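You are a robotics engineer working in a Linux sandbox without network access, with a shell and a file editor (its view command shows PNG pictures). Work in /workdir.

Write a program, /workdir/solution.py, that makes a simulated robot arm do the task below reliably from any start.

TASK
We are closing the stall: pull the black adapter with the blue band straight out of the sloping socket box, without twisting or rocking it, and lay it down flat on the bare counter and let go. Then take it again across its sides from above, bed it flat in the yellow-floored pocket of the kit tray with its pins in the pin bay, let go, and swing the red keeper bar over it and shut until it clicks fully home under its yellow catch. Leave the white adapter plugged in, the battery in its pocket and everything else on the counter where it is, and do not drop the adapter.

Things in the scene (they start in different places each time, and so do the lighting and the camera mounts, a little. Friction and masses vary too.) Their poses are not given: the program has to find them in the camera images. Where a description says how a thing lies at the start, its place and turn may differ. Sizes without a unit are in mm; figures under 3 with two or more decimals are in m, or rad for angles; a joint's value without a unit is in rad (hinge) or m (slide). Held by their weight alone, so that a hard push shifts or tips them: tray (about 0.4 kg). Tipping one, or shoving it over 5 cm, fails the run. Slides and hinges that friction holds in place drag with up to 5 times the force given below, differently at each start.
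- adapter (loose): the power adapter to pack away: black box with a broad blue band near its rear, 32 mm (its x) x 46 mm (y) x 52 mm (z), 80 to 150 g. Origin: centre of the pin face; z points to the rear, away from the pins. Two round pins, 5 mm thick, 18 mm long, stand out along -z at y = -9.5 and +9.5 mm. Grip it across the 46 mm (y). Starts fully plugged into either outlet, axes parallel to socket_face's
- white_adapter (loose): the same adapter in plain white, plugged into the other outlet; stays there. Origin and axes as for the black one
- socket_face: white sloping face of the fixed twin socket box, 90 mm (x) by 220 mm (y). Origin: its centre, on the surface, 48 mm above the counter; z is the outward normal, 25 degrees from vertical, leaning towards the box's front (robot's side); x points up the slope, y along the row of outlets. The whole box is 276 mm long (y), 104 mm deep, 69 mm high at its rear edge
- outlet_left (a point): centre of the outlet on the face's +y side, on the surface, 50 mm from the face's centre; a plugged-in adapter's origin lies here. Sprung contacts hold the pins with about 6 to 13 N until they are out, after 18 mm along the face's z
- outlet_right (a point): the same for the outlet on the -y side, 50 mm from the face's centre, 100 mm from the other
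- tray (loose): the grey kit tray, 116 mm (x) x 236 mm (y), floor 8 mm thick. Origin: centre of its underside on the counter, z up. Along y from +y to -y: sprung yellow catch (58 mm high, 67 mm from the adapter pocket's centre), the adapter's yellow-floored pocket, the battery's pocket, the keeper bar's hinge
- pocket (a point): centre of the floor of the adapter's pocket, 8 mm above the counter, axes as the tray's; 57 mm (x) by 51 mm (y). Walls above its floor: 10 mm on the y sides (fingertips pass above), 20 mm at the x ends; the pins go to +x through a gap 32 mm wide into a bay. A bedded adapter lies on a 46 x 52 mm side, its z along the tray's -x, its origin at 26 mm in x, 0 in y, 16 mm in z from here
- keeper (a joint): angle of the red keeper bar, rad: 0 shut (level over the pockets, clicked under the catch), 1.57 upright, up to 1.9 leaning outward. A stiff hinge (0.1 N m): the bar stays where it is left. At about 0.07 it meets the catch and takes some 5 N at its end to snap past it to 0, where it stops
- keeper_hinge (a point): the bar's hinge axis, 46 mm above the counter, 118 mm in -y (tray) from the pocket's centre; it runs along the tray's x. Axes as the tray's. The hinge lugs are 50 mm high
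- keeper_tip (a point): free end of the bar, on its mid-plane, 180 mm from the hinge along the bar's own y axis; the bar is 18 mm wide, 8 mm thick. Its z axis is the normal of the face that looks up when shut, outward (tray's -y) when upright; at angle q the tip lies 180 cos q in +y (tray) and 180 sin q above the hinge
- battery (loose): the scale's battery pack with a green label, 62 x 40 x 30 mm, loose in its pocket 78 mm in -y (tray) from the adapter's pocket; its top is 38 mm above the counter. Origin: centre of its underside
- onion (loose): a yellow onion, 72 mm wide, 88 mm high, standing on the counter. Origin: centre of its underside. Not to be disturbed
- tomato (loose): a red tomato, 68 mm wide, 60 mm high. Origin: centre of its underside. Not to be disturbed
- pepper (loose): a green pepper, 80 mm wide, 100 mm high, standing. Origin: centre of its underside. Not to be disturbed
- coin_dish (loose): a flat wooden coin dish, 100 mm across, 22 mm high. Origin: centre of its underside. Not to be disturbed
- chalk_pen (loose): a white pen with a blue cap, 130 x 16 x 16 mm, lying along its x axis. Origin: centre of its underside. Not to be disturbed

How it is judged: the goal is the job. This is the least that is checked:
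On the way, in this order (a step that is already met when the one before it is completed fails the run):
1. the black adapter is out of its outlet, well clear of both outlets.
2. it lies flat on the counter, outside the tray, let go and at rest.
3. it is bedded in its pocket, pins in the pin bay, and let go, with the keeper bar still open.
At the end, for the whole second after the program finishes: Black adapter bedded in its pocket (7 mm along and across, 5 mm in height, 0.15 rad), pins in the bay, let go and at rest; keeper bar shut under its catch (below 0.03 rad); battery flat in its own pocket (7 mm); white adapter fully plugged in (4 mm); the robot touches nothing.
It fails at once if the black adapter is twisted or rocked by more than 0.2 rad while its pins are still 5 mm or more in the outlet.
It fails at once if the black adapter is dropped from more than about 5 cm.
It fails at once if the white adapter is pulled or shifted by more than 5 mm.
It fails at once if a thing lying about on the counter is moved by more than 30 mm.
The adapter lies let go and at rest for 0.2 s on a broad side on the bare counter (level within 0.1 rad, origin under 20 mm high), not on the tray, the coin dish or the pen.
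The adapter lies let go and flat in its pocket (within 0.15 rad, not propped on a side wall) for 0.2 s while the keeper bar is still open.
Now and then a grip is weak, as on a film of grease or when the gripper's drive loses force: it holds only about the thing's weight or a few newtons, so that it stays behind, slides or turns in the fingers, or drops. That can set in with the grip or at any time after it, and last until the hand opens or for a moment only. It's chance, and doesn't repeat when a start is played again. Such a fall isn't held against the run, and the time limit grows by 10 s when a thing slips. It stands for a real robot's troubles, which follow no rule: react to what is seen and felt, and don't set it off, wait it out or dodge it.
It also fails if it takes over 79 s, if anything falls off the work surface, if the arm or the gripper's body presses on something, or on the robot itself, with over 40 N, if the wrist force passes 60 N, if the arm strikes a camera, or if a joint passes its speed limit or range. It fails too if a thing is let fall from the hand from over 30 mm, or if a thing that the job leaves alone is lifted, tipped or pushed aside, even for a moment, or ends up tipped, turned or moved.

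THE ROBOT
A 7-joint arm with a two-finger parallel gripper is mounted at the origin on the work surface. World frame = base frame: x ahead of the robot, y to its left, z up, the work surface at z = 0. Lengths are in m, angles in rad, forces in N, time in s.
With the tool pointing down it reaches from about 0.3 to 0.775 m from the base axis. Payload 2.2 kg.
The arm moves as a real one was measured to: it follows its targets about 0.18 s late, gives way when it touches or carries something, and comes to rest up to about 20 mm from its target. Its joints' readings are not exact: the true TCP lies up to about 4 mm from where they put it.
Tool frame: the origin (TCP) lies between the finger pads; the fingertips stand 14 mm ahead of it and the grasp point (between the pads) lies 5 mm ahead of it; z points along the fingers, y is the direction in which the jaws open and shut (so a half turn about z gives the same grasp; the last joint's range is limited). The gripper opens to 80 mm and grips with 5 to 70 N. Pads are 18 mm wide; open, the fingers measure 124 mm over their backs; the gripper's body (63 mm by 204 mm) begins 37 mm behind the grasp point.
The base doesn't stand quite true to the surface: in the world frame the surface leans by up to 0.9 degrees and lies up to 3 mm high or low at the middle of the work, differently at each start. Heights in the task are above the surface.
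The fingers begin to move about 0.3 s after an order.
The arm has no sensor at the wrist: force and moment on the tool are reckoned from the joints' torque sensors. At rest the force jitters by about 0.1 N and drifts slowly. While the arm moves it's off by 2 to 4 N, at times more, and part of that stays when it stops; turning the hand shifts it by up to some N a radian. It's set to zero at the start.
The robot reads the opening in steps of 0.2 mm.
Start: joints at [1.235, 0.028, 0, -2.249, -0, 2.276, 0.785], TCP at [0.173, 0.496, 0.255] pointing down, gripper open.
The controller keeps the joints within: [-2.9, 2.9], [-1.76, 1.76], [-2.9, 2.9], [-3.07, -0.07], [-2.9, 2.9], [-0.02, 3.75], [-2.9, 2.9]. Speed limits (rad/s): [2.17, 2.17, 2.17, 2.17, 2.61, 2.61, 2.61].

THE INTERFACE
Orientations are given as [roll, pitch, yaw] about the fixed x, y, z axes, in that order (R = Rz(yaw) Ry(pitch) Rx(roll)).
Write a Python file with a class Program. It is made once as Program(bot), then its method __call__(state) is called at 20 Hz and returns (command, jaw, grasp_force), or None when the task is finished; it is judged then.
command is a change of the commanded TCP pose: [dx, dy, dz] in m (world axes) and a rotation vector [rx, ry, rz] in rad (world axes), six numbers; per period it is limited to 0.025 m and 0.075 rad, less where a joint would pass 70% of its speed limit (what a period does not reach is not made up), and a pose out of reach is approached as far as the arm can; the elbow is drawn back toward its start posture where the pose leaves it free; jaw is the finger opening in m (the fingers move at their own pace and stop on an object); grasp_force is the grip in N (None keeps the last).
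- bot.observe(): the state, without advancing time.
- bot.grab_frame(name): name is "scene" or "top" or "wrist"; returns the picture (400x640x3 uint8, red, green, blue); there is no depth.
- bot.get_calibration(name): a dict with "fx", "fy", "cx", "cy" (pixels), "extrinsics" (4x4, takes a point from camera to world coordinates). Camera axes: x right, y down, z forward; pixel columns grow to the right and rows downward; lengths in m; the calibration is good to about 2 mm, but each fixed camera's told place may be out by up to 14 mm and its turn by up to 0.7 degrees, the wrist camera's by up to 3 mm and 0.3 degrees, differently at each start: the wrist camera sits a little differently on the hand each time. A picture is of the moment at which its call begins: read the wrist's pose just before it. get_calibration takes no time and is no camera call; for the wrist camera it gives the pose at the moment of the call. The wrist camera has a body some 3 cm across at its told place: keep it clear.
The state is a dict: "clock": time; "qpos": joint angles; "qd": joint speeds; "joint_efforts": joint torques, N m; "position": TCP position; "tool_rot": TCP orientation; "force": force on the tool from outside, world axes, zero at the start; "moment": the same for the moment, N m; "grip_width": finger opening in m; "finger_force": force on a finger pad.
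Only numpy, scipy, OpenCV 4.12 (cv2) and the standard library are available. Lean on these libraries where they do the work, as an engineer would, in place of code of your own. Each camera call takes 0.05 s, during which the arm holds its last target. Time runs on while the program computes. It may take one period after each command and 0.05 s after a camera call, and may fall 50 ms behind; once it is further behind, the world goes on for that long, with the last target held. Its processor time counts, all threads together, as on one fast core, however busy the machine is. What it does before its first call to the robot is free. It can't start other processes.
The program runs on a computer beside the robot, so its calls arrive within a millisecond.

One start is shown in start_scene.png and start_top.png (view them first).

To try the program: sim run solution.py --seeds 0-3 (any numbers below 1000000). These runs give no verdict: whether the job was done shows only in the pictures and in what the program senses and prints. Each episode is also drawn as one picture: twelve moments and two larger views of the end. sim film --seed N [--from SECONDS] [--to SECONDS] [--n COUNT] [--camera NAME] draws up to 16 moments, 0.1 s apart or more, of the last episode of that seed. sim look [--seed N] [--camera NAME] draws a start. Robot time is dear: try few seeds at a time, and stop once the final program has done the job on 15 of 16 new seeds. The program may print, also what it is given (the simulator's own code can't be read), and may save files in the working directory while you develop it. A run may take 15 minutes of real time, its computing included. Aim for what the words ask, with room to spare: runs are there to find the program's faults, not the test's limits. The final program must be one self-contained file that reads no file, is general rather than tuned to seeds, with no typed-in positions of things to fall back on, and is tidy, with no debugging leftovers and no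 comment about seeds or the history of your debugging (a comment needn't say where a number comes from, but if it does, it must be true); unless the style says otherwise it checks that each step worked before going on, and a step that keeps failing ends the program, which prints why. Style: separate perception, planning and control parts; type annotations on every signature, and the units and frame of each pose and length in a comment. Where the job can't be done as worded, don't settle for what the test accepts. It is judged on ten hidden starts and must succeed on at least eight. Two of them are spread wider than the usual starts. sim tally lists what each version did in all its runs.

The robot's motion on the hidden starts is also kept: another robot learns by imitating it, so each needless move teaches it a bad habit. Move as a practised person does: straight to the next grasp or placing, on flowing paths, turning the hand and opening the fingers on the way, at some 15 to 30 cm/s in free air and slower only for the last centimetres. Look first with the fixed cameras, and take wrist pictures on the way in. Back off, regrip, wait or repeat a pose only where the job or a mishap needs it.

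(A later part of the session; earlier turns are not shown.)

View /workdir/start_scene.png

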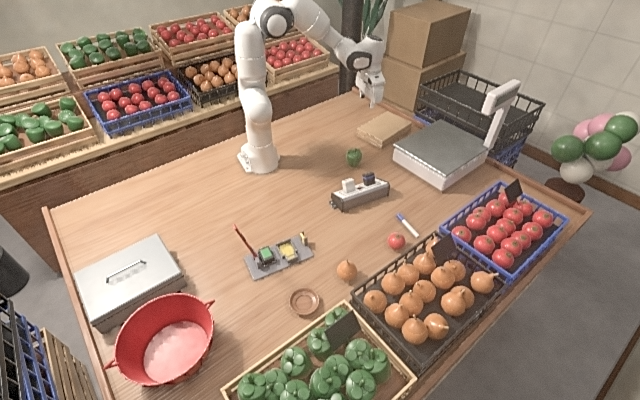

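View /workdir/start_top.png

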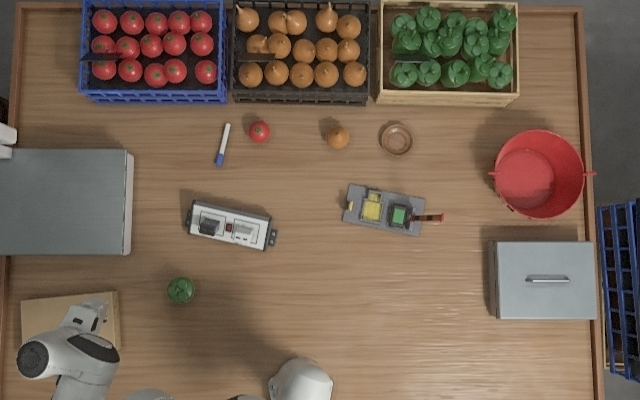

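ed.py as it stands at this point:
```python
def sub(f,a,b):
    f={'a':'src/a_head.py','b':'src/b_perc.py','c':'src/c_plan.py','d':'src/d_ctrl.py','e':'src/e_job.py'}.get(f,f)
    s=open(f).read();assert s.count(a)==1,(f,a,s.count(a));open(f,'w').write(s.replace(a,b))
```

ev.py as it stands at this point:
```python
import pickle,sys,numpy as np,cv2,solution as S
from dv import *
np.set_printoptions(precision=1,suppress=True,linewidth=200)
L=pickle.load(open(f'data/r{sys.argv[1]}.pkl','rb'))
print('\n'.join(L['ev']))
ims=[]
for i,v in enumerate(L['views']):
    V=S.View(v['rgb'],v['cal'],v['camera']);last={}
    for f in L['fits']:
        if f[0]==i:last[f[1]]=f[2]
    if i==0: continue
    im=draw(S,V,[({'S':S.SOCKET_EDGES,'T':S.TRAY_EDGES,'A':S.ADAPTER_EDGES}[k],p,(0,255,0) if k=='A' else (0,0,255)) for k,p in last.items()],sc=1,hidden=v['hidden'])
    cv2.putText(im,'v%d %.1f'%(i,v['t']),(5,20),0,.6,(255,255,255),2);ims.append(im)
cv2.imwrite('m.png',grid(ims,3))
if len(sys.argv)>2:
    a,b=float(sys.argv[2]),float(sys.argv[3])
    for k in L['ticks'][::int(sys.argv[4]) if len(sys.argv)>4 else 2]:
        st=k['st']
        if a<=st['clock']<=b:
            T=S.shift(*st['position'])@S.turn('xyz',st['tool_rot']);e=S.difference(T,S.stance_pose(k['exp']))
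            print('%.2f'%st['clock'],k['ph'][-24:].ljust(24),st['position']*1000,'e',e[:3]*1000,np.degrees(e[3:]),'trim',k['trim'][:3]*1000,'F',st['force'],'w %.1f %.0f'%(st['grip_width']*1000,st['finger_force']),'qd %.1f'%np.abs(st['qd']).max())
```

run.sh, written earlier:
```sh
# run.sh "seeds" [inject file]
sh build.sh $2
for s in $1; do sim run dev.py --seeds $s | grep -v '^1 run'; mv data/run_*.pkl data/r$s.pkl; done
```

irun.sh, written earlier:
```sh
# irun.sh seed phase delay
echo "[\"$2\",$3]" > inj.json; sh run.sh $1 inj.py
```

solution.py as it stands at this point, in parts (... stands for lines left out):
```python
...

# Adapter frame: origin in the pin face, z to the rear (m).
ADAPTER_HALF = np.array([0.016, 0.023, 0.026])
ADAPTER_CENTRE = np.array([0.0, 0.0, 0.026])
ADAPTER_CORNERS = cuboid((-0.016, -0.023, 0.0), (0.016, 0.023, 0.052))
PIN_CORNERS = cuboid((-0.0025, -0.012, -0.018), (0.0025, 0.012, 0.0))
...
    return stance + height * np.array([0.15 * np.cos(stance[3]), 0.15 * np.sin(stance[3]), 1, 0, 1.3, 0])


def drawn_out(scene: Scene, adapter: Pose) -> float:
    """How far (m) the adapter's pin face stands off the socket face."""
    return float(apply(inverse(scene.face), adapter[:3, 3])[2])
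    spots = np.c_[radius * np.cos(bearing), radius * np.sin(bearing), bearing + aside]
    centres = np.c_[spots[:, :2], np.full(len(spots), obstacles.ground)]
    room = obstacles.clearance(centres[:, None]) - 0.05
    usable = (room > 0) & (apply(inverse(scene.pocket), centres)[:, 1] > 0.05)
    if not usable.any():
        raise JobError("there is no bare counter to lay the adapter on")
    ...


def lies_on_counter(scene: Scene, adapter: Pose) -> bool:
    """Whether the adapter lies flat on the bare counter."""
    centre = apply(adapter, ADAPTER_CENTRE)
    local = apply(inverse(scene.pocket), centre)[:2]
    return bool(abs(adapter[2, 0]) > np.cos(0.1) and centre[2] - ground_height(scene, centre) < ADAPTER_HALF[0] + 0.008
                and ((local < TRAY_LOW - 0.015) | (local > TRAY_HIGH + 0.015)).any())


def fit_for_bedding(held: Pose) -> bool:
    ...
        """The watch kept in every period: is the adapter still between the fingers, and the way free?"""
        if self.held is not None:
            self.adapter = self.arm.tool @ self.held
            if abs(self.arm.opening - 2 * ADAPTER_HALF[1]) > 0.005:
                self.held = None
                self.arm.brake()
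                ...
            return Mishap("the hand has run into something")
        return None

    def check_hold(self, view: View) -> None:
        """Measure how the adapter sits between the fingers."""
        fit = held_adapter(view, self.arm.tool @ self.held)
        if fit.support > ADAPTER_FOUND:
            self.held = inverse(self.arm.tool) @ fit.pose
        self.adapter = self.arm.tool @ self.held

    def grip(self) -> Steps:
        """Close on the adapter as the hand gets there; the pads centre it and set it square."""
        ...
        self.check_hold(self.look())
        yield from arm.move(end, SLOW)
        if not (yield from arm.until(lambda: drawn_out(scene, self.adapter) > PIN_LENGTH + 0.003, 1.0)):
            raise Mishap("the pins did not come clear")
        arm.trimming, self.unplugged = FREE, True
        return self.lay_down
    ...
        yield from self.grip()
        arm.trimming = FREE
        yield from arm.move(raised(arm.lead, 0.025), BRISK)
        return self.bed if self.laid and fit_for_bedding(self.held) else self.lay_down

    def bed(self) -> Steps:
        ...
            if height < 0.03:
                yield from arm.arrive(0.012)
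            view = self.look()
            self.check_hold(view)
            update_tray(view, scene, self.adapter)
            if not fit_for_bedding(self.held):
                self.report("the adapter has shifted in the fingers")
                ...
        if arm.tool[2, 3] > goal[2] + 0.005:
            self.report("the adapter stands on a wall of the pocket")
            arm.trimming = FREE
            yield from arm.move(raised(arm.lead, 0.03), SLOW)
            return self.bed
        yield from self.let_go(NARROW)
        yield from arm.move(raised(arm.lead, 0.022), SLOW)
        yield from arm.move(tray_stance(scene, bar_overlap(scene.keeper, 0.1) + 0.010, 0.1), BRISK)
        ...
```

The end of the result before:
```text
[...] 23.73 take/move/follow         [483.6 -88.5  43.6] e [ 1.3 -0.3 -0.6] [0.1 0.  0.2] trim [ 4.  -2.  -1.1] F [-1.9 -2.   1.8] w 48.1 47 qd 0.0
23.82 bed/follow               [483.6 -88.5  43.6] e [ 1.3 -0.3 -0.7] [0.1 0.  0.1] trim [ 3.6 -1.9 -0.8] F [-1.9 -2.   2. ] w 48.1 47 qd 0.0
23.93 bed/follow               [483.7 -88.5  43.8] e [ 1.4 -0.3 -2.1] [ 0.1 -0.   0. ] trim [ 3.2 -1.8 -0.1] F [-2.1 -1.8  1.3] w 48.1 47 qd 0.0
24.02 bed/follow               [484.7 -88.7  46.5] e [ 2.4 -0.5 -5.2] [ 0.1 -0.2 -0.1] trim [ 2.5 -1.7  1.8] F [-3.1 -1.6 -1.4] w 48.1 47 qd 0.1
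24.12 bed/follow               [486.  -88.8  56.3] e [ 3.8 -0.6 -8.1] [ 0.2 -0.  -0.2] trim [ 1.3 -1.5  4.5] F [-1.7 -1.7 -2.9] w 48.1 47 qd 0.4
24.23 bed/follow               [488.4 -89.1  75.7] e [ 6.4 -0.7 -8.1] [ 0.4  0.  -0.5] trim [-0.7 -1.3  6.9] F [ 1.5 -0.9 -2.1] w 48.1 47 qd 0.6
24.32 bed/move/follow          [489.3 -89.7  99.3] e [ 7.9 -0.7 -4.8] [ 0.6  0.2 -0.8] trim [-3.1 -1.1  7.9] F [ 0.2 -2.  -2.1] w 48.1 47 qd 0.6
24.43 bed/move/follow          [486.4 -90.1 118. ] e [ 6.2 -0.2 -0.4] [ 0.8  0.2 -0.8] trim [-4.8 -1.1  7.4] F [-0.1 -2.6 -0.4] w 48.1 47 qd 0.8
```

```bash
cd /workdir; python3 - <<'E'
from ed import sub
sub('e',"if abs(self.arm.opening - 2 * ADAPTER_HALF[1]) > 0.005:","if self.arm.opening < ADAPTER_WIDTH - 0.005:")
sub('a',"ADAPTER_CENTRE = np","ADAPTER_WIDTH = 0.046  # across the sides that are gripped\nADAPTER_CENTRE = np")
sub('e','''    def check_hold(self, view: View) -> None:
        """Measure how the adapter sits between the fingers."""
        fit = held_adapter(view, self.arm.tool @ self.held)
        if fit.support > ADAPTER_FOUND:
            self.held = inverse(self.arm.tool) @ fit.pose
        self.adapter = self.arm.tool @ self.held
''','''    def check_hold(self, view: View) -> bool:
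        """Measure how the adapter sits between the fingers; whether it was made out."""
        fit = held_adapter(view, self.arm.tool @ self.held)
        if fit.support > ADAPTER_FOUND:
            self.held = inverse(self.arm.tool) @ fit.pose
        self.adapter = self.arm.tool @ self.held
        return fit.support > ADAPTER_FOUND
''')
sub('e',"        return self.bed if self.laid and fit_for_bedding(self.held) else self.lay_down","""        square = arm.opening < ADAPTER_WIDTH + 0.0015
        return self.bed if self.laid and square and fit_for_bedding(self.held) else self.lay_down""")
sub('e',"            self.check_hold(view)\n","            hold_seen = self.check_hold(view)\n")
sub('e','''            yield from arm.move(raised(arm.lead, 0.03), SLOW)
            return self.bed
''','''            yield from arm.move(raised(arm.lead, 0.03), SLOW)
            return self.bed if hold_seen else self.lay_down
''')
sub('e','raise Mishap("the pins did not come clear")','raise JobError("the pins do not come clear of the outlet")')
sub('c','''    """Whether the adapter lies flat on the bare counter."""
    centre = apply(adapter, ADAPTER_CENTRE)
    local = apply(inverse(scene.pocket), centre)[:2]
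    return bool(abs(adapter[2, 0]) > np.cos(0.1) and centre[2] - ground_height(scene, centre) < ADAPTER_HALF[0] + 0.008
                and ((local < TRAY_LOW - 0.015) | (local > TRAY_HIGH + 0.015)).any())
''','''    """Whether the adapter lies flat on the bare counter, well clear of the outlets."""
    centre = apply(adapter, ADAPTER_CENTRE)
    local = apply(inverse(scene.pocket), centre)[:2]
    flat = abs(adapter[2, 0]) > np.cos(0.1) and centre[2] - ground_height(scene, centre) < ADAPTER_HALF[0] + 0.008
    off_tray = ((local < TRAY_LOW - 0.015) | (local > TRAY_HIGH + 0.015)).any()
    return bool(flat and off_tray and outlet_distance(scene, centre) > 0.12)
''')
sub('c','''def drawn_out(''','''def outlet_distance(scene: Scene, points: Array) -> Array:
    """Distance (m) of world points (m) from the nearer outlet."""
    return np.min([np.linalg.norm(points - scene.outlet(side)[:3, 3], axis=-1) for side in (-1, 1)], axis=0)


def drawn_out(''')
sub('c',"usable = (room > 0) & (apply(inverse(scene.pocket), centres)[:, 1] > 0.05)","usable = (room > 0) & (apply(inverse(scene.pocket), centres)[:, 1] > 0.05) & (outlet_distance(scene, centres) > 0.14)")
E
sh irun.sh 2 bed 1.0; sh irun.sh 7 shut_keeper 3.6; for s in 2 7; do python3 ev.py $s | cut -c1-150 | tail -n +16; cp m.png m$s.png; done
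```

```text
seed 2: ran (49.22 s, 3.17 s of it while the program computed)
  peaks (forces smoothed over 0.04 s; joint_speed as a share of its limit): {'wrist_N': 23.56, 'joint_speed': 0.69}
  printed:
    14.5 s: the fingers have lost the adapter
    28.6 s: the adapter does not lie flat in its pocket
    31.5 s: the adapter is not lying where it was left
    Done: the adapter is packed and the keeper bar is shut.
seed 2 drawn, picture: /workdir/pics/film_35_2.png
seed 7: ran (25.48 s, 0.23 s of it while the program computed)
  peaks (forces smoothed over 0.04 s; joint_speed as a share of its limit): {'wrist_N': 23.51, 'joint_speed': 0.64}
  printed:
    22.7 s: the fingers have lost the keeper bar
    Done: the adapter is packed and the keeper bar is shut.
seed 7 drawn, picture: /workdir/pics/film_36_7.png
12.66 == ['bed']
14.06 v8 held_adapter 161ms sup 0.49 n 80 [ 0.5  1.7 42.6] zaxis [-0.998  0.001  0.069]
14.06 v8 update_tray 7ms True sup 0.75 n 105 [477.9 -96.8   5.9] [-0.1  0.1 14.3]
14.48 == ['find_adapter']
15.53 v9 stray_adapter 803ms sup 0.70 n 131 [481.6 -92.   33.6] zaxis [-0.786 -0.613 -0.078]
15.53 v9 choose_top_grasp 7ms Grasp(tilt=0.0, flipped=False, opening=0.06)
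17.52 == ['take']
17.82 v10 resting_adapter 6ms sup 0.65 n 122 [481.8 -87.6  31.8] zaxis [-0.782 -0.622 -0.035]
19.23 v10 choose_spot 7ms (array([0.38501864, 0.0621341 , 1.71      ]), 0.12084935842814662)
19.23 == ['lay_down']
20.23 v11 held_adapter 154ms sup 0.31 n 22 [ 5.1 -0.3  8.1] zaxis [-0.973 -0.     0.229]
21.63 v11 choose_top_grasp 2ms Grasp(tilt=0.0, flipped=False, opening=0.074)
21.88 == ['take']
22.18 v12 resting_adapter 7ms sup 0.51 n 86 [383.5  69.1  23.8] zaxis [ 0.118 -0.993 -0.022]
23.83 == ['bed']
25.38 v13 held_adapter 9ms sup 0.74 n 67 [-8.  -0.  21.1] zaxis [-1.   -0.    0.02]
25.38 v13 update_tray 0ms True sup 0.82 n 116 [480.5 -95.3   5.9] [-0.   0.1 13.2]
25.63 v14 held_adapter 8ms sup 0.78 n 71 [-8.2  0.  21.3] zaxis [-1.    -0.001  0.005]
25.63 v14 update_tray 3ms True sup 0.90 n 120 [480.5 -94.7   6. ] [-0.3  0.2 13.4]
26.03 v15 held_adapter 5ms sup 0.76 n 69 [-8.2 -0.  21.3] zaxis [-1.    -0.001  0.008]
26.03 v15 update_tray 3ms True sup 0.74 n 84 [481.  -93.6   6.3] [-0.5  0.4 13.5]
28.58 v16 resting_adapter 6ms sup 0.47 n 38 [483.3 -94.   22.3] zaxis [-0.982 -0.186  0.02 ]
28.58 == ['find_adapter']
29.63 v17 stray_adapter 835ms sup 0.70 n 117 [489.2 -93.8  57.6] zaxis [-0.962 -0.24   0.129]
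29.63 v17 choose_top_grasp 7ms Grasp(tilt=0.0, flipped=False, opening=0.074)
31.23 == ['take']
31.53 v18 resting_adapter 11ms sup 0.48 n 80 [498.4 -96.   49.6] zaxis [-0.96  -0.245  0.133]
31.53 == ['find_adapter']
32.58 v19 stray_adapter 825ms sup 0.56 n 105 [490.2 -87.2  56.1] zaxis [-0.977 -0.214  0.023]
33.43 v20 stray_adapter 254ms sup 0.76 n 143 [484.  -99.1  41.2] zaxis [-0.94  -0.216  0.263]
33.43 v20 choose_top_grasp 3ms Grasp(tilt=0.0, flipped=False, opening=0.06)
34.47 == ['take']
34.77 v21 resting_adapter 9ms sup 0.52 n 97 [483.7 -95.7  26.6] zaxis [-0.953 -0.228  0.2  ]
36.32 == ['bed']
36.92 v22 held_adapter 7ms sup 0.82 n 75 [-1.8  0.  17.4] zaxis [-1.    -0.    -0.015]
36.92 v22 update_tray 3ms True sup 0.76 n 81 [482.4 -94.4   6.5] [-0.5  0.3 13.3]
37.17 v23 held_adapter 7ms sup 0.82 n 74 [-1.4  0.  17.2] zaxis [-1.     0.     0.009]
37.17 v23 update_tray 4ms True sup 0.81 n 84 [482.5 -94.1   6. ] [-0.5  0.4 13.3]
37.67 v24 held_adapter 7ms sup 0.84 n 76 [-1.7  0.1 17.4] zaxis [-1.     0.    -0.012]
37.67 v24 update_tray 3ms True sup 0.81 n 82 [482.6 -94.6   5.9] [-0.6  0.5 13.4]
40.27 v25 resting_adapter 9ms sup 0.84 n 97 [484.5 -95.2  22.5] zaxis [-0.973 -0.233 -0.009]
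40.27 == ['approach_keeper']
41.92 == ['shut_keeper']
47.72 v26 update_tray 10ms True sup 0.95 n 41 [ 486.9 -103.7    7.3] [-0.5  0.5 13.7]
47.72 v26 update_keeper 0ms -0.011
47.72 == []
12.63 == ['bed']
13.88 v8 held_adapter 6ms sup 0.76 n 73 [ 1.5 -0.  11.1] zaxis [-1.     0.     0.016]
13.88 v8 update_tray 8ms True sup 0.71 n 85 [ 438.5 -286.7    5.8] [ 0.1  0.  15.7]
14.28 v9 held_adapter 10ms sup 0.79 n 76 [ 1.5 -0.1 11.1] zaxis [-1.   -0.    0.01]
14.28 v9 update_tray 0ms True sup 0.70 n 73 [ 439.4 -285.6    5.3] [-0.1  0.1 15.7]
14.63 v10 held_adapter 8ms sup 0.72 n 69 [ 1.4 -0.  11.2] zaxis [-1.    -0.     0.009]
14.63 v10 update_tray 0ms True sup 0.73 n 69 [ 439.8 -285.2    5.7] [-0.   0.2 15.8]
16.78 v11 resting_adapter 5ms sup 0.80 n 94 [ 441.1 -286.4   22.5] zaxis [-0.958 -0.287 -0.023]
16.78 == ['approach_keeper']
18.28 == ['shut_keeper']
23.98 v12 update_tray 5ms True sup 0.85 n 44 [ 445.1 -287.5    6.2] [-0.1  0.1 15.8]
23.98 v12 update_keeper 3ms 0.001
23.98 == []
```

View /workdir/m2.png

```bash
cd /workdir; python3 ev.py 7 21.5 24 1 | grep ' e \[' | cut -c1-170 | head -32;  python3 ev.py 2 20 23.5 2 | grep ' e \[' | cut -c1-170; python3 ev.py 2 26.5 29 2 | grep ' e \[' | cut -c1-170
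```

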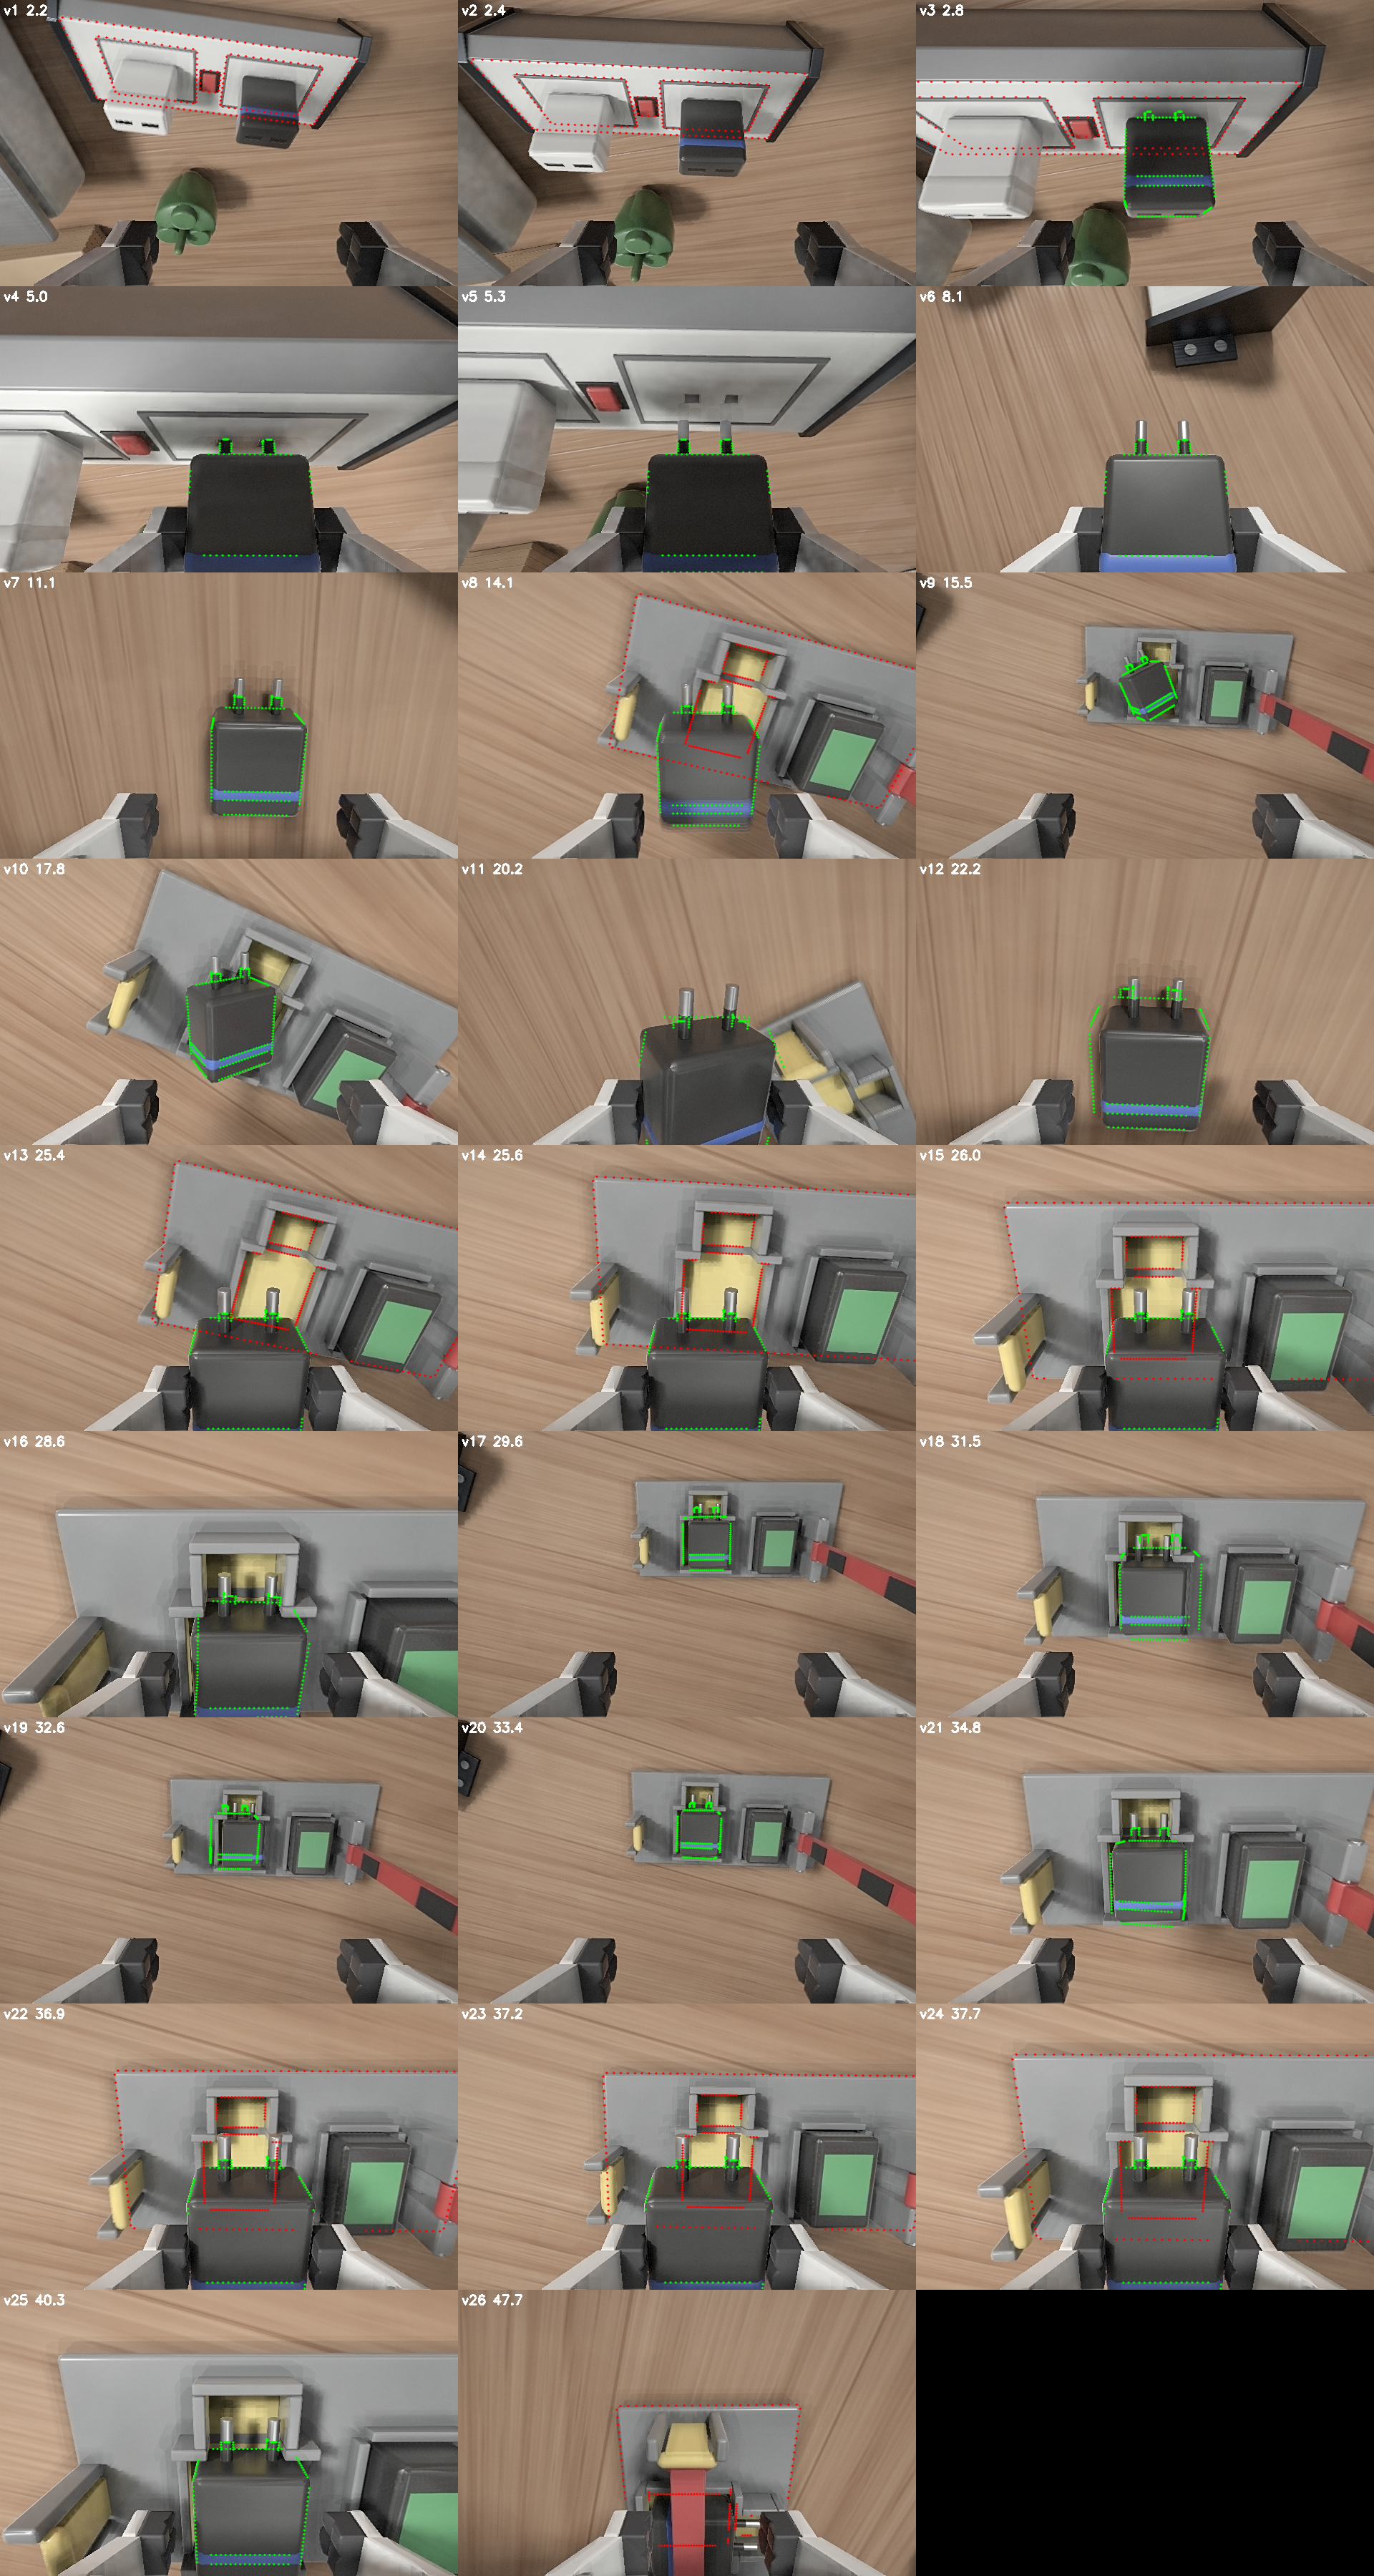

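```text
21.53 shut_keeper              [ 425.4 -240.9   74.2] e [-2.7  2.1  9.3] [ 0.6 -0.4  1. ] trim [ 5.8 -3.9  6.4] F [-4.1  3.8  7.3] w 17.5 50 qd 0.2
21.58 shut_keeper              [ 425.7 -240.8   71.8] e [-2.3  1.8 10.8] [ 0.5 -0.5  1. ] trim [ 6.1 -4.1  6.4] F [-4.1  4.3  7.6] w 17.5 50 qd 0.1
21.63 shut_keeper              [ 425.8 -240.6   70. ] e [-2.   1.7 12.2] [ 0.5 -0.6  1. ] trim [ 6.3 -4.3  6.4] F [-4.1  4.6  7.5] w 17.5 50 qd 0.1
21.68 shut_keeper              [ 426.  -240.5   68.4] e [-1.9  1.6 13.4] [ 0.5 -0.6  1. ] trim [ 6.6 -4.6  6.4] F [-3.9  4.9  7.1] w 17.5 50 qd 0.1
21.73 shut_keeper              [ 426.1 -240.5   66.9] e [-1.7  1.6 14.5] [ 0.5 -0.7  1. ] trim [ 6.8 -4.8  6.4] F [-3.8  4.6  7.5] w 17.5 50 qd 0.1
21.78 shut_keeper              [ 426.3 -240.4   65.2] e [-1.5  1.5 15.3] [ 0.5 -0.7  1. ] trim [ 7.  -5.   6.4] F [-3.7  4.6  7.5] w 17.5 50 qd 0.1
21.83 shut_keeper              [ 426.5 -240.5   63.4] e [-1.3  1.4 16. ] [ 0.5 -0.7  1. ] trim [ 7.2 -5.2  6.4] F [-3.6  4.8  7.6] w 17.5 50 qd 0.1
21.88 shut_keeper              [ 426.7 -240.5   61.4] e [-1.   1.4 16.4] [ 0.5 -0.7  1. ] trim [ 7.3 -5.4  6.4] F [-3.   4.6  7.3] w 17.5 50 qd 0.1
21.93 shut_keeper              [ 426.9 -240.5   59.1] e [-0.8  1.3 16.7] [ 0.5 -0.7  1. ] trim [ 7.4 -5.5  6.4] F [-2.6  4.9  7. ] w 17.5 50 qd 0.1
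21.98 shut_keeper              [ 427.2 -240.5   56.7] e [-0.6  1.3 16.8] [ 0.5 -0.7  1. ] trim [ 7.4 -5.7  6.4] F [-4.8  6.2 13.2] w 17.5 50 qd 0.1
22.03 shut_keeper              [ 427.5 -240.6   55.2] e [-0.2  1.2 17.8] [ 0.5 -0.7  1. ] trim [ 7.4 -5.9  6.4] F [-4.6  5.6 12.3] w 17.5 50 qd 0.1
22.08 shut_keeper              [ 427.9 -240.8   54.2] e [ 0.2  1.  19.2] [ 0.5 -0.8  1. ] trim [ 7.3 -6.   6.4] F [-4.5  5.4 11.6] w 17.5 50 qd 0.1
22.13 shut_keeper              [ 428.2 -240.9   53.1] e [ 0.4  0.9 20.6] [ 0.5 -0.8  1. ] trim [ 7.2 -6.1  6.4] F [-4.4  4.9 10. ] w 17.5 50 qd 0.1
22.18 shut_keeper              [ 428.3 -241.    51.5] e [ 0.6  0.8 21.5] [ 0.5 -0.9  1. ] trim [ 7.1 -6.2  6.4] F [-4.3  4.8  8.4] w 17.5 50 qd 0.1
22.23 shut_keeper              [ 428.4 -240.9   49.1] e [ 0.7  0.9 21.6] [ 0.5 -0.9  1. ] trim [ 7.  -6.4  6.4] F [-3.2  5.2  6.9] w 17.5 50 qd 0.2
22.28 shut_keeper              [ 428.3 -240.9   45.4] e [ 0.6  0.9 20.5] [ 0.5 -0.8  1. ] trim [ 7.  -6.5  6.4] F [-0.8  1.7  2.4] w 19.7 0 qd 0.3
22.33 shut_keeper              [ 428.3 -241.2   40.6] e [ 0.5  0.6 18.2] [ 0.6 -0.7  1. ] trim [ 6.9 -6.6  6.4] F [-0.6  1.4  2.4] w 23.2 0 qd 0.3
22.38 shut_keeper              [ 428.2 -241.6   35.3] e [ 0.5  0.2 15.4] [ 0.7 -0.6  0.9] trim [ 6.8 -6.5  6.4] F [-1.  1.  2.] w 24.7 0 qd 0.3
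22.43 shut_keeper              [ 428.3 -242.    30. ] e [ 0.5 -0.2 12.6] [ 0.7 -0.5  0.9] trim [ 6.7 -6.4  6.4] F [-0.4  1.3  2.3] w 25.2 0 qd 0.3
22.48 shut_keeper              [ 428.3 -242.4   25.2] e [ 0.6 -0.6 10.2] [ 0.8 -0.5  0.8] trim [ 6.6 -6.3  6.4] F [-0.   0.8  1.7] w 25.4 0 qd 0.3
22.53 shut_keeper              [ 428.4 -242.7   20.9] e [ 0.6 -0.9  8.5] [ 0.8 -0.4  0.8] trim [ 6.5 -6.1  6.4] F [-1.3  1.5  1.1] w 25.4 0 qd 0.2
22.58 shut_keeper              [ 429.  -243.1   19.9] e [ 1.3 -1.3  9.9] [ 0.8 -0.5  0.8] trim [ 6.3 -5.9  6.4] F [-1.5  2.9  2.3] w 23.4 0 qd 0.1
22.63 shut_keeper              [ 429.6 -243.5   19.6] e [ 1.9 -1.7 12.1] [ 0.7 -0.6  0.7] trim [ 5.9 -5.6  6.4] F [-10.3   5.7  25.1] w 19.3 13 qd 0.0
22.68 shut_keeper              [ 429.3 -244.3   19.6] e [ 1.5 -2.5 14.4] [ 0.7 -0.6  0.7] trim [ 5.7 -5.1  6.4] F [-6.3  5.  11.3] w 14.8 5 qd 0.0
22.73 hut_keeper/release/until [ 428.8 -245.    19.6] e [ 1.1 -3.2 16.4] [ 0.7 -0.6  0.6] trim [ 5.6 -4.6  6.4] F [-5.   4.2 10.1] w 9.8 5 qd 0.0
22.78 hut_keeper/release/until [ 428.9 -245.3   19.6] e [ 1.2 -3.5 18. ] [ 0.6 -0.6  0.6] trim [ 5.5 -4.   6.4] F [0.9 4.7 6.9] w 5.0 8 qd 0.1
22.83 hut_keeper/release/until [ 430.2 -245.    19.7] e [ 2.5 -3.1 19.4] [ 0.5 -0.7  0.7] trim [ 5.  -3.6  6.4] F [1.4 1.5 1.8] w 1.8 5 qd 0.0
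22.88 hut_keeper/release/until [ 430.8 -244.7   19.9] e [ 3.1 -2.9 20.4] [ 0.5 -0.8  0.8] trim [ 4.5 -3.5  6.4] F [ 0.8  2.1 -0.5] w 0.7 1 qd 0.0
22.93 hut_keeper/release/until [ 430.9 -244.7   19.9] e [2.  0.3 0.3] [ 0.5 -0.8  0.8] trim [ 4.2 -3.6  6.4] F [ 0.3  2.1 -0.4] w 0.5 1 qd 0.0
22.98 hut_keeper/release/until [ 430.9 -244.7   19.9] e [2.  0.3 0.3] [ 0.5 -0.8  0.8] trim [ 4.  -3.8  6.4] F [ 0.   2.1 -0.2] w 0.5 0 qd 0.0
23.03 hut_keeper/release/until [ 430.9 -244.7   19.9] e [2.  0.3 0.3] [ 0.5 -0.8  0.8] trim [ 3.7 -3.9  6.4] F [ 0.1  2.2 -0.2] w 0.5 0 qd 0.0
23.08 hut_keeper/release/until [ 430.8 -244.7   19.9] e [2.  0.3 0.3] [ 0.5 -0.8  0.8] trim [ 3.4 -3.9  6.4] F [-0.9  2.   0.4] w 2.7 0 qd 0.0
20.07 lay_down/follow          [432.8 -15.3 120.4] e [-4.1  2.3  0.1] [ 0.5  1.  -0.3] trim [-0.1 -5.1 10.2] F [-0.7 -2.9 -2.3] w 50.8 47 qd 0.6
20.18 lay_down/follow          [416.7   5.8 119.2] e [-6.4  2.   0.3] [ 0.4  0.8 -0.3] trim [ 1.9 -5.7 10. ] F [-0.3 -2.  -2.1] w 50.8 47 qd 0.5
20.48 lay_down/move/follow     [384.1  44.6 100.6] e [-14.9   3.3  -4.9] [0.2 0.5 0.9] trim [ 6.4 -6.7 11.3] F [ 1.  -0.3 -1.9] w 50.8 47 qd 0.1
20.58 lay_down/move/follow     [383.4  45.1  98.8] e [-15.6   3.8  -6.7] [0.1 0.3 3.1] trim [10.7 -6.8 12.4] F [ 0.8 -1.7 -1. ] w 50.8 47 qd 0.4
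20.68 lay_down/move/follow     [386.3  48.5  93.2] e [-2.4 -8.7  9.4] [ 0.2 -0.9 -0.9] trim [10.5 -3.8  8.8] F [ 0.9 -1.2 -0.4] w 50.8 47 qd 0.5
20.78 y_down/touch_down/follow [387.3  54.2  83.1] e [ 1.3 -7.3 14. ] [ 0.4 -1.6 -1.4] trim [ 9.8 -1.7  4.5] F [ 0.3 -0.9 -0.8] w 50.8 47 qd 0.4
20.88 y_down/touch_down/follow [386.9  59.7  70.9] e [ 1.9 -3.3 13.2] [ 0.6 -1.5 -1.2] trim [ 9.4 -1.2  0.9] F [ 0.2 -0.5 -0.8] w 50.8 47 qd 0.5
20.98 y_down/touch_down/follow [386.3  63.2  58.7] e [ 1.4 -0.1  9.1] [ 0.6 -1.  -0.7] trim [ 9.  -1.3 -1.4] F [ 0.4  0.8 -1. ] w 50.8 47 qd 0.4
21.08 y_down/touch_down/follow [386.2  64.5  47.9] e [1.4 1.3 4.6] [ 0.5 -0.4 -0.1] trim [ 8.6 -1.8 -2.4] F [ 1.   2.  -1.6] w 50.8 47 qd 0.4
21.18 y_down/touch_down/follow [386.6  64.4  39.5] e [1.8 1.1 1.1] [ 0.4 -0.1  0.2] trim [ 8.1 -2.1 -2.5] F [-0.3  1.3 -0.9] w 50.8 47 qd 0.3
21.28 own/let_go/release/until [389.3  63.9  38.3] e [4.4 0.7 3.4] [ 0.3 -0.5  0.4] trim [ 8.1 -2.1 -2.5] F [-1.5  1.6  3. ] w 50.8 47 qd 0.1
21.38 own/let_go/release/until [390.3  63.9  38.4] e [5.5 0.6 6.3] [ 0.2 -0.6  0.5] trim [ 8.1 -2.1 -2.5] F [-1.4  1.5  0.7] w 50.8 47 qd 0.0
21.48 own/let_go/release/until [391.4  63.8  38.9] e [ 3.5 -0.3  1. ] [ 0.2 -0.7  0.5] trim [ 8.1 -2.1 -2.5] F [-1.   1.3 -1.1] w 50.8 47 qd 0.0
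21.58 own/let_go/release/until [391.7  63.3  38.9] e [ 3.8 -0.8  1. ] [ 0.2 -0.7  0.4] trim [ 8.1 -2.1 -2.5] F [-0.9  1.4 -0.8] w 53.1 0 qd 0.0
21.68 lay_down/follow          [391.9  62.7  39. ] e [ 4.  -1.4  1.1] [ 0.1 -0.7  0.3] trim [ 6.3 -1.6 -2.9] F [-0.7  1.3 -0.4] w 61.7 0 qd 0.0
21.78 lay_down/follow          [391.9  62.5  38.9] e [ 4.  -1.6  1.1] [ 0.1 -0.7  0.3] trim [ 5.2 -1.1 -3.2] F [-0.5  1.3 -0.3] w 71.1 0 qd 0.0
21.88 take/move/follow         [391.2  62.3  38.6] e [ 3.3 -1.7  0.2] [ 0.  -0.5  0.3] trim [ 4.4 -0.6 -3.2] F [ 0.   0.6 -0.5] w 73.5 0 qd 0.1
21.98 take/move/follow         [390.3  61.5  38.6] e [ 2.4 -2.5 -3. ] [-0.1 -0.2 -0.1] trim [ 3.7  0.2 -2. ] F [ 0.6 -0.1 -1.1] w 74.0 0 qd 0.1
22.08 take/move/follow         [390.1  62.1  42.1] e [ 2.2 -1.8 -7.3] [-0.4  0.3 -0.2] trim [3.1 0.7 0.4] F [ 1.2 -1.  -2.8] w 74.0 0 qd 0.3
22.18 take/move/follow         [391.1  64.2  49.9] e [  3.1   0.6 -10. ] [-0.5  0.6 -0. ] trim [2.2 0.4 3.4] F [ 0.2  1.  -1.3] w 74.0 0 qd 0.4
22.33 take/move/follow         [392.5  66.4  61.2] e [ 4.4  3.2 -7.5] [-0.7  0.7  0.2] trim [ 0.7 -0.8  5.7] F [ 0.9  0.4 -0.6] w 74.0 0 qd 0.2
22.43 take/move/follow         [391.4  66.5  62.5] e [ 3.4  3.4 -3.8] [-0.6  0.6  0.2] trim [-0.3 -1.8  6.4] F [ 1.4 -0.5 -0.9] w 74.0 0 qd 0.1
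22.53 take/grip/arrive/until   [388.6  65.4  61. ] e [0.8 1.9 0.7] [-0.4  0.7 -0.1] trim [-0.3 -2.2  6. ] F [ 1.4 -0.8 -0.3] w 74.0 0 qd 0.2
22.63 take/grip/arrive/until   [385.7  65.   58.5] e [-1.3  0.6  4.6] [-0.2  0.4 -0. ] trim [ 0.2 -2.3  4.4] F [ 0.8 -1.3  0.2] w 74.0 0 qd 0.2
22.73 take/grip/arrive/until   [383.5  65.3  54.2] e [-2.4 -0.7  6.6] [-0.   0.1  0.3] trim [ 1.  -2.   2.4] F [ 0.3 -1.3  1.3] w 74.0 0 qd 0.3
22.83 take/grip/arrive/until   [382.8  65.8  49.2] e [-2.  -1.7  7. ] [ 0.2 -0.2  0.7] trim [ 1.5 -1.5  0.4] F [-0.1 -0.8  1.3] w 74.0 0 qd 0.2
22.93 take/grip/arrive/until   [382.3  66.3  44.7] e [-1.7 -2.2  6. ] [ 0.3 -0.5  1. ] trim [ 2.  -0.8 -1.2] F [ 0.6 -0.8  1.9] w 74.0 0 qd 0.2
23.03 take/grip/close/until    [381.3  66.8  41.4] e [-2.3 -2.1  4.3] [ 0.3 -0.5  1.1] trim [ 2.7 -0.2 -2.3] F [ 0.5 -0.5  2.1] w 74.0 0 qd 0.1
23.13 take/grip/close/until    [380.6  67.6  39.5] e [-2.9 -1.4  2.7] [ 0.2 -0.3  1. ] trim [ 3.6  0.2 -3. ] F [-0.1 -1.   2.5] w 74.0 0 qd 0.1
23.23 take/grip/close/until    [381.   68.6  38.4] e [-2.6 -0.5  1.6] [ 0.1 -0.2  0.7] trim [ 4.3  0.2 -3.4] F [-0.3 -0.8  2.4] w 74.0 0 qd 0.1
23.33 take/grip/close/until    [381.7  69.2  37.7] e [-1.8  0.2  0.9] [ 0.1 -0.2  0.5] trim [ 4.8  0.1 -3.6] F [-0.7 -0.7  2.4] w 71.7 0 qd 0.0
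23.43 take/grip/close/until    [382.4  69.5  37. ] e [-1.1  0.4  0.3] [ 0.1 -0.2  0.3] trim [ 5.   0.  -3.6] F [-1.2 -0.8  2.3] w 63.1 0 qd 0.0
26.58 bed/move/follow          [489.9 -89.7  68. ] e [0.6 1.6 0.5] [ 0.2 -0.  -0.1] trim [ 6.1 -1.1  0.5] F [-2.1 -5.1 -1.8] w 45.6 50 qd 0.0
26.68 bed/move/follow          [489.8 -89.5  67.4] e [0.4 1.6 0.9] [ 0.3 -0.  -0.2] trim [ 6.  -1.6  0.2] F [-2.3 -5.4 -1.2] w 45.6 50 qd 0.0
26.78 bed/touch_down/follow    [489.4 -89.8  65.4] e [0.1 1.3 1. ] [ 0.3 -0.  -0.3] trim [ 6.  -1.9 -0.2] F [-2.2 -4.9 -0.5] w 45.6 50 qd 0.1
26.88 bed/touch_down/follow    [488.9 -90.4  62. ] e [-0.4  0.7  0.8] [ 0.3 -0.1 -0.3] trim [ 6.1 -2.1 -0.4] F [-2.2 -5.   0.4] w 45.6 50 qd 0.1
26.98 bed/touch_down/follow    [488.7 -90.8  57.7] e [-0.7  0.4  0.3] [ 0.3 -0.1 -0.4] trim [ 6.3 -2.2 -0.4] F [-2.3 -3.9  0. ] w 45.6 50 qd 0.1
27.08 bed/touch_down/follow    [488.7 -90.8  53.5] e [-0.6  0.4 -0.3] [ 0.2 -0.1 -0.4] trim [ 6.5 -2.3 -0.3] F [-2.5 -4.1 -0.4] w 45.6 50 qd 0.1
27.18 bed/touch_down/follow    [489.  -90.8  49.8] e [-0.3  0.4 -0.7] [ 0.2 -0.  -0.3] trim [ 6.6 -2.4 -0.1] F [-2.3 -3.7 -0.5] w 45.6 50 qd 0.1
27.28 bed/touch_down/follow    [489.4 -90.9  46.9] e [ 0.1  0.4 -0.8] [ 0.1 -0.  -0.1] trim [ 6.5 -2.6  0.2] F [-2.4 -3.9 -0.3] w 45.6 50 qd 0.1
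27.38 bed/touch_down/follow    [489.6 -91.1  44.6] e [ 0.3  0.2 -0.6] [0.1 0.  0. ] trim [ 6.4 -2.6  0.3] F [-2.8 -3.2 -0.5] w 45.6 50 qd 0.1
27.48 bed/touch_down/until     [490.  -91.5  43.2] e [ 0.7 -0.2  0.5] [ 0.1 -0.1  0.1] trim [ 6.2 -2.5  0.2] F [-3.2 -4.   2.8] w 45.6 50 qd 0.0
27.58 bed/touch_down/until     [490.6 -91.8  43.2] e [ 1.4 -0.5  3. ] [ 0.1 -0.2  0.1] trim [ 5.8 -2.4 -0.9] F [-3.3 -3.5  3. ] w 45.6 50 qd 0.0
27.68 bed/let_go/release/until [490.7 -91.8  43.1] e [ 1.5 -0.5  5.4] [ 0.1 -0.2  0.1] trim [ 5.8 -2.4 -0.9] F [-4.3 -3.2  5.4] w 45.6 50 qd 0.0
27.78 bed/let_go/release/until [491.  -91.8  43.2] e [ 1.7 -0.4  7.6] [ 0.1 -0.2  0.1] trim [ 5.8 -2.4 -0.9] F [-3.9 -3.1  2.6] w 45.6 50 qd 0.0
27.88 bed/let_go/release/until [491.3 -91.5  43.3] e [0.6 0.3 0.2] [ 0.  -0.3  0.2] trim [ 5.8 -2.4 -0.9] F [-3.4 -4.   0.2] w 45.6 50 qd 0.0
27.98 bed/let_go/release/until [491.4 -91.5  43.4] e [0.7 0.3 0.2] [-0.  -0.2  0.2] trim [ 5.8 -2.4 -0.9] F [-2.9 -3.7  0.8] w 47.7 0 qd 0.0
28.08 bed/move/follow          [491.9 -91.8  43.7] e [1.2 0.  0.5] [-0.1 -0.3  0.3] trim [ 5.3 -2.4 -1.1] F [-2.6 -3.3  0.4] w 56.3 0 qd 0.0
28.18 bed/move/follow          [492.3 -92.1  43.9] e [ 1.6 -0.3  0.7] [-0.1 -0.3  0.2] trim [ 4.8 -2.3 -1.3] F [-2.5 -3.3  0.5] w 59.5 0 qd 0.0
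28.28 bed/move/follow          [492.4 -92.3  43.9] e [ 1.7 -0.5  0.5] [-0.1 -0.3  0.1] trim [ 4.3 -2.1 -1.4] F [-2.7 -3.4  0.5] w 59.9 0 qd 0.0
28.38 bed/move/follow          [492.4 -92.1  43.9] e [ 1.7 -0.3 -0.9] [-0.1 -0.3  0. ] trim [ 3.8 -2.1 -1.1] F [-2.6 -3.4  0.5] w 59.9 0 qd 0.0
28.48 bed/move/follow          [492.3 -91.7  44.3] e [ 1.6  0.1 -3.9] [-0.1 -0.3  0. ] trim [ 3.4 -2.1  0.3] F [-2.  -3.4 -0.3] w 59.9 0 qd 0.1
28.58 find_adapter/move/follow [492.2 -91.3  47.5] e [ 1.6  0.4 -6.7] [-0.1  0.   0. ] trim [ 2.9 -2.2  2.5] F [-1.4 -3.9 -1.6] w 59.9 0 qd 0.2
28.73 find_adapter/move/follow [493.8 -90.5  60.8] e [ 5.  -0.1 -7.3] [-0.   0.3 -0. ] trim [ 1.3 -2.3  4.5] F [ 0.3 -4.  -1.7] w 59.9 0 qd 0.3
28.83 find_adapter/follow      [493.5 -89.5  74.8] e [ 7.4 -1.2 -6.2] [ 0.   0.4 -0. ] trim [-0.9 -1.9  5.6] F [ 0.3 -2.9 -0.2] w 59.9 0 qd 0.5
28.93 find_adapter/follow      [491.3 -88.   93.4] e [ 8.5 -2.2 -2.9] [ 0.1  0.4 -0.1] trim [-3.4 -1.2  6.6] F [-0.7 -1.5 -1.9] w 59.9 0 qd 0.6
```

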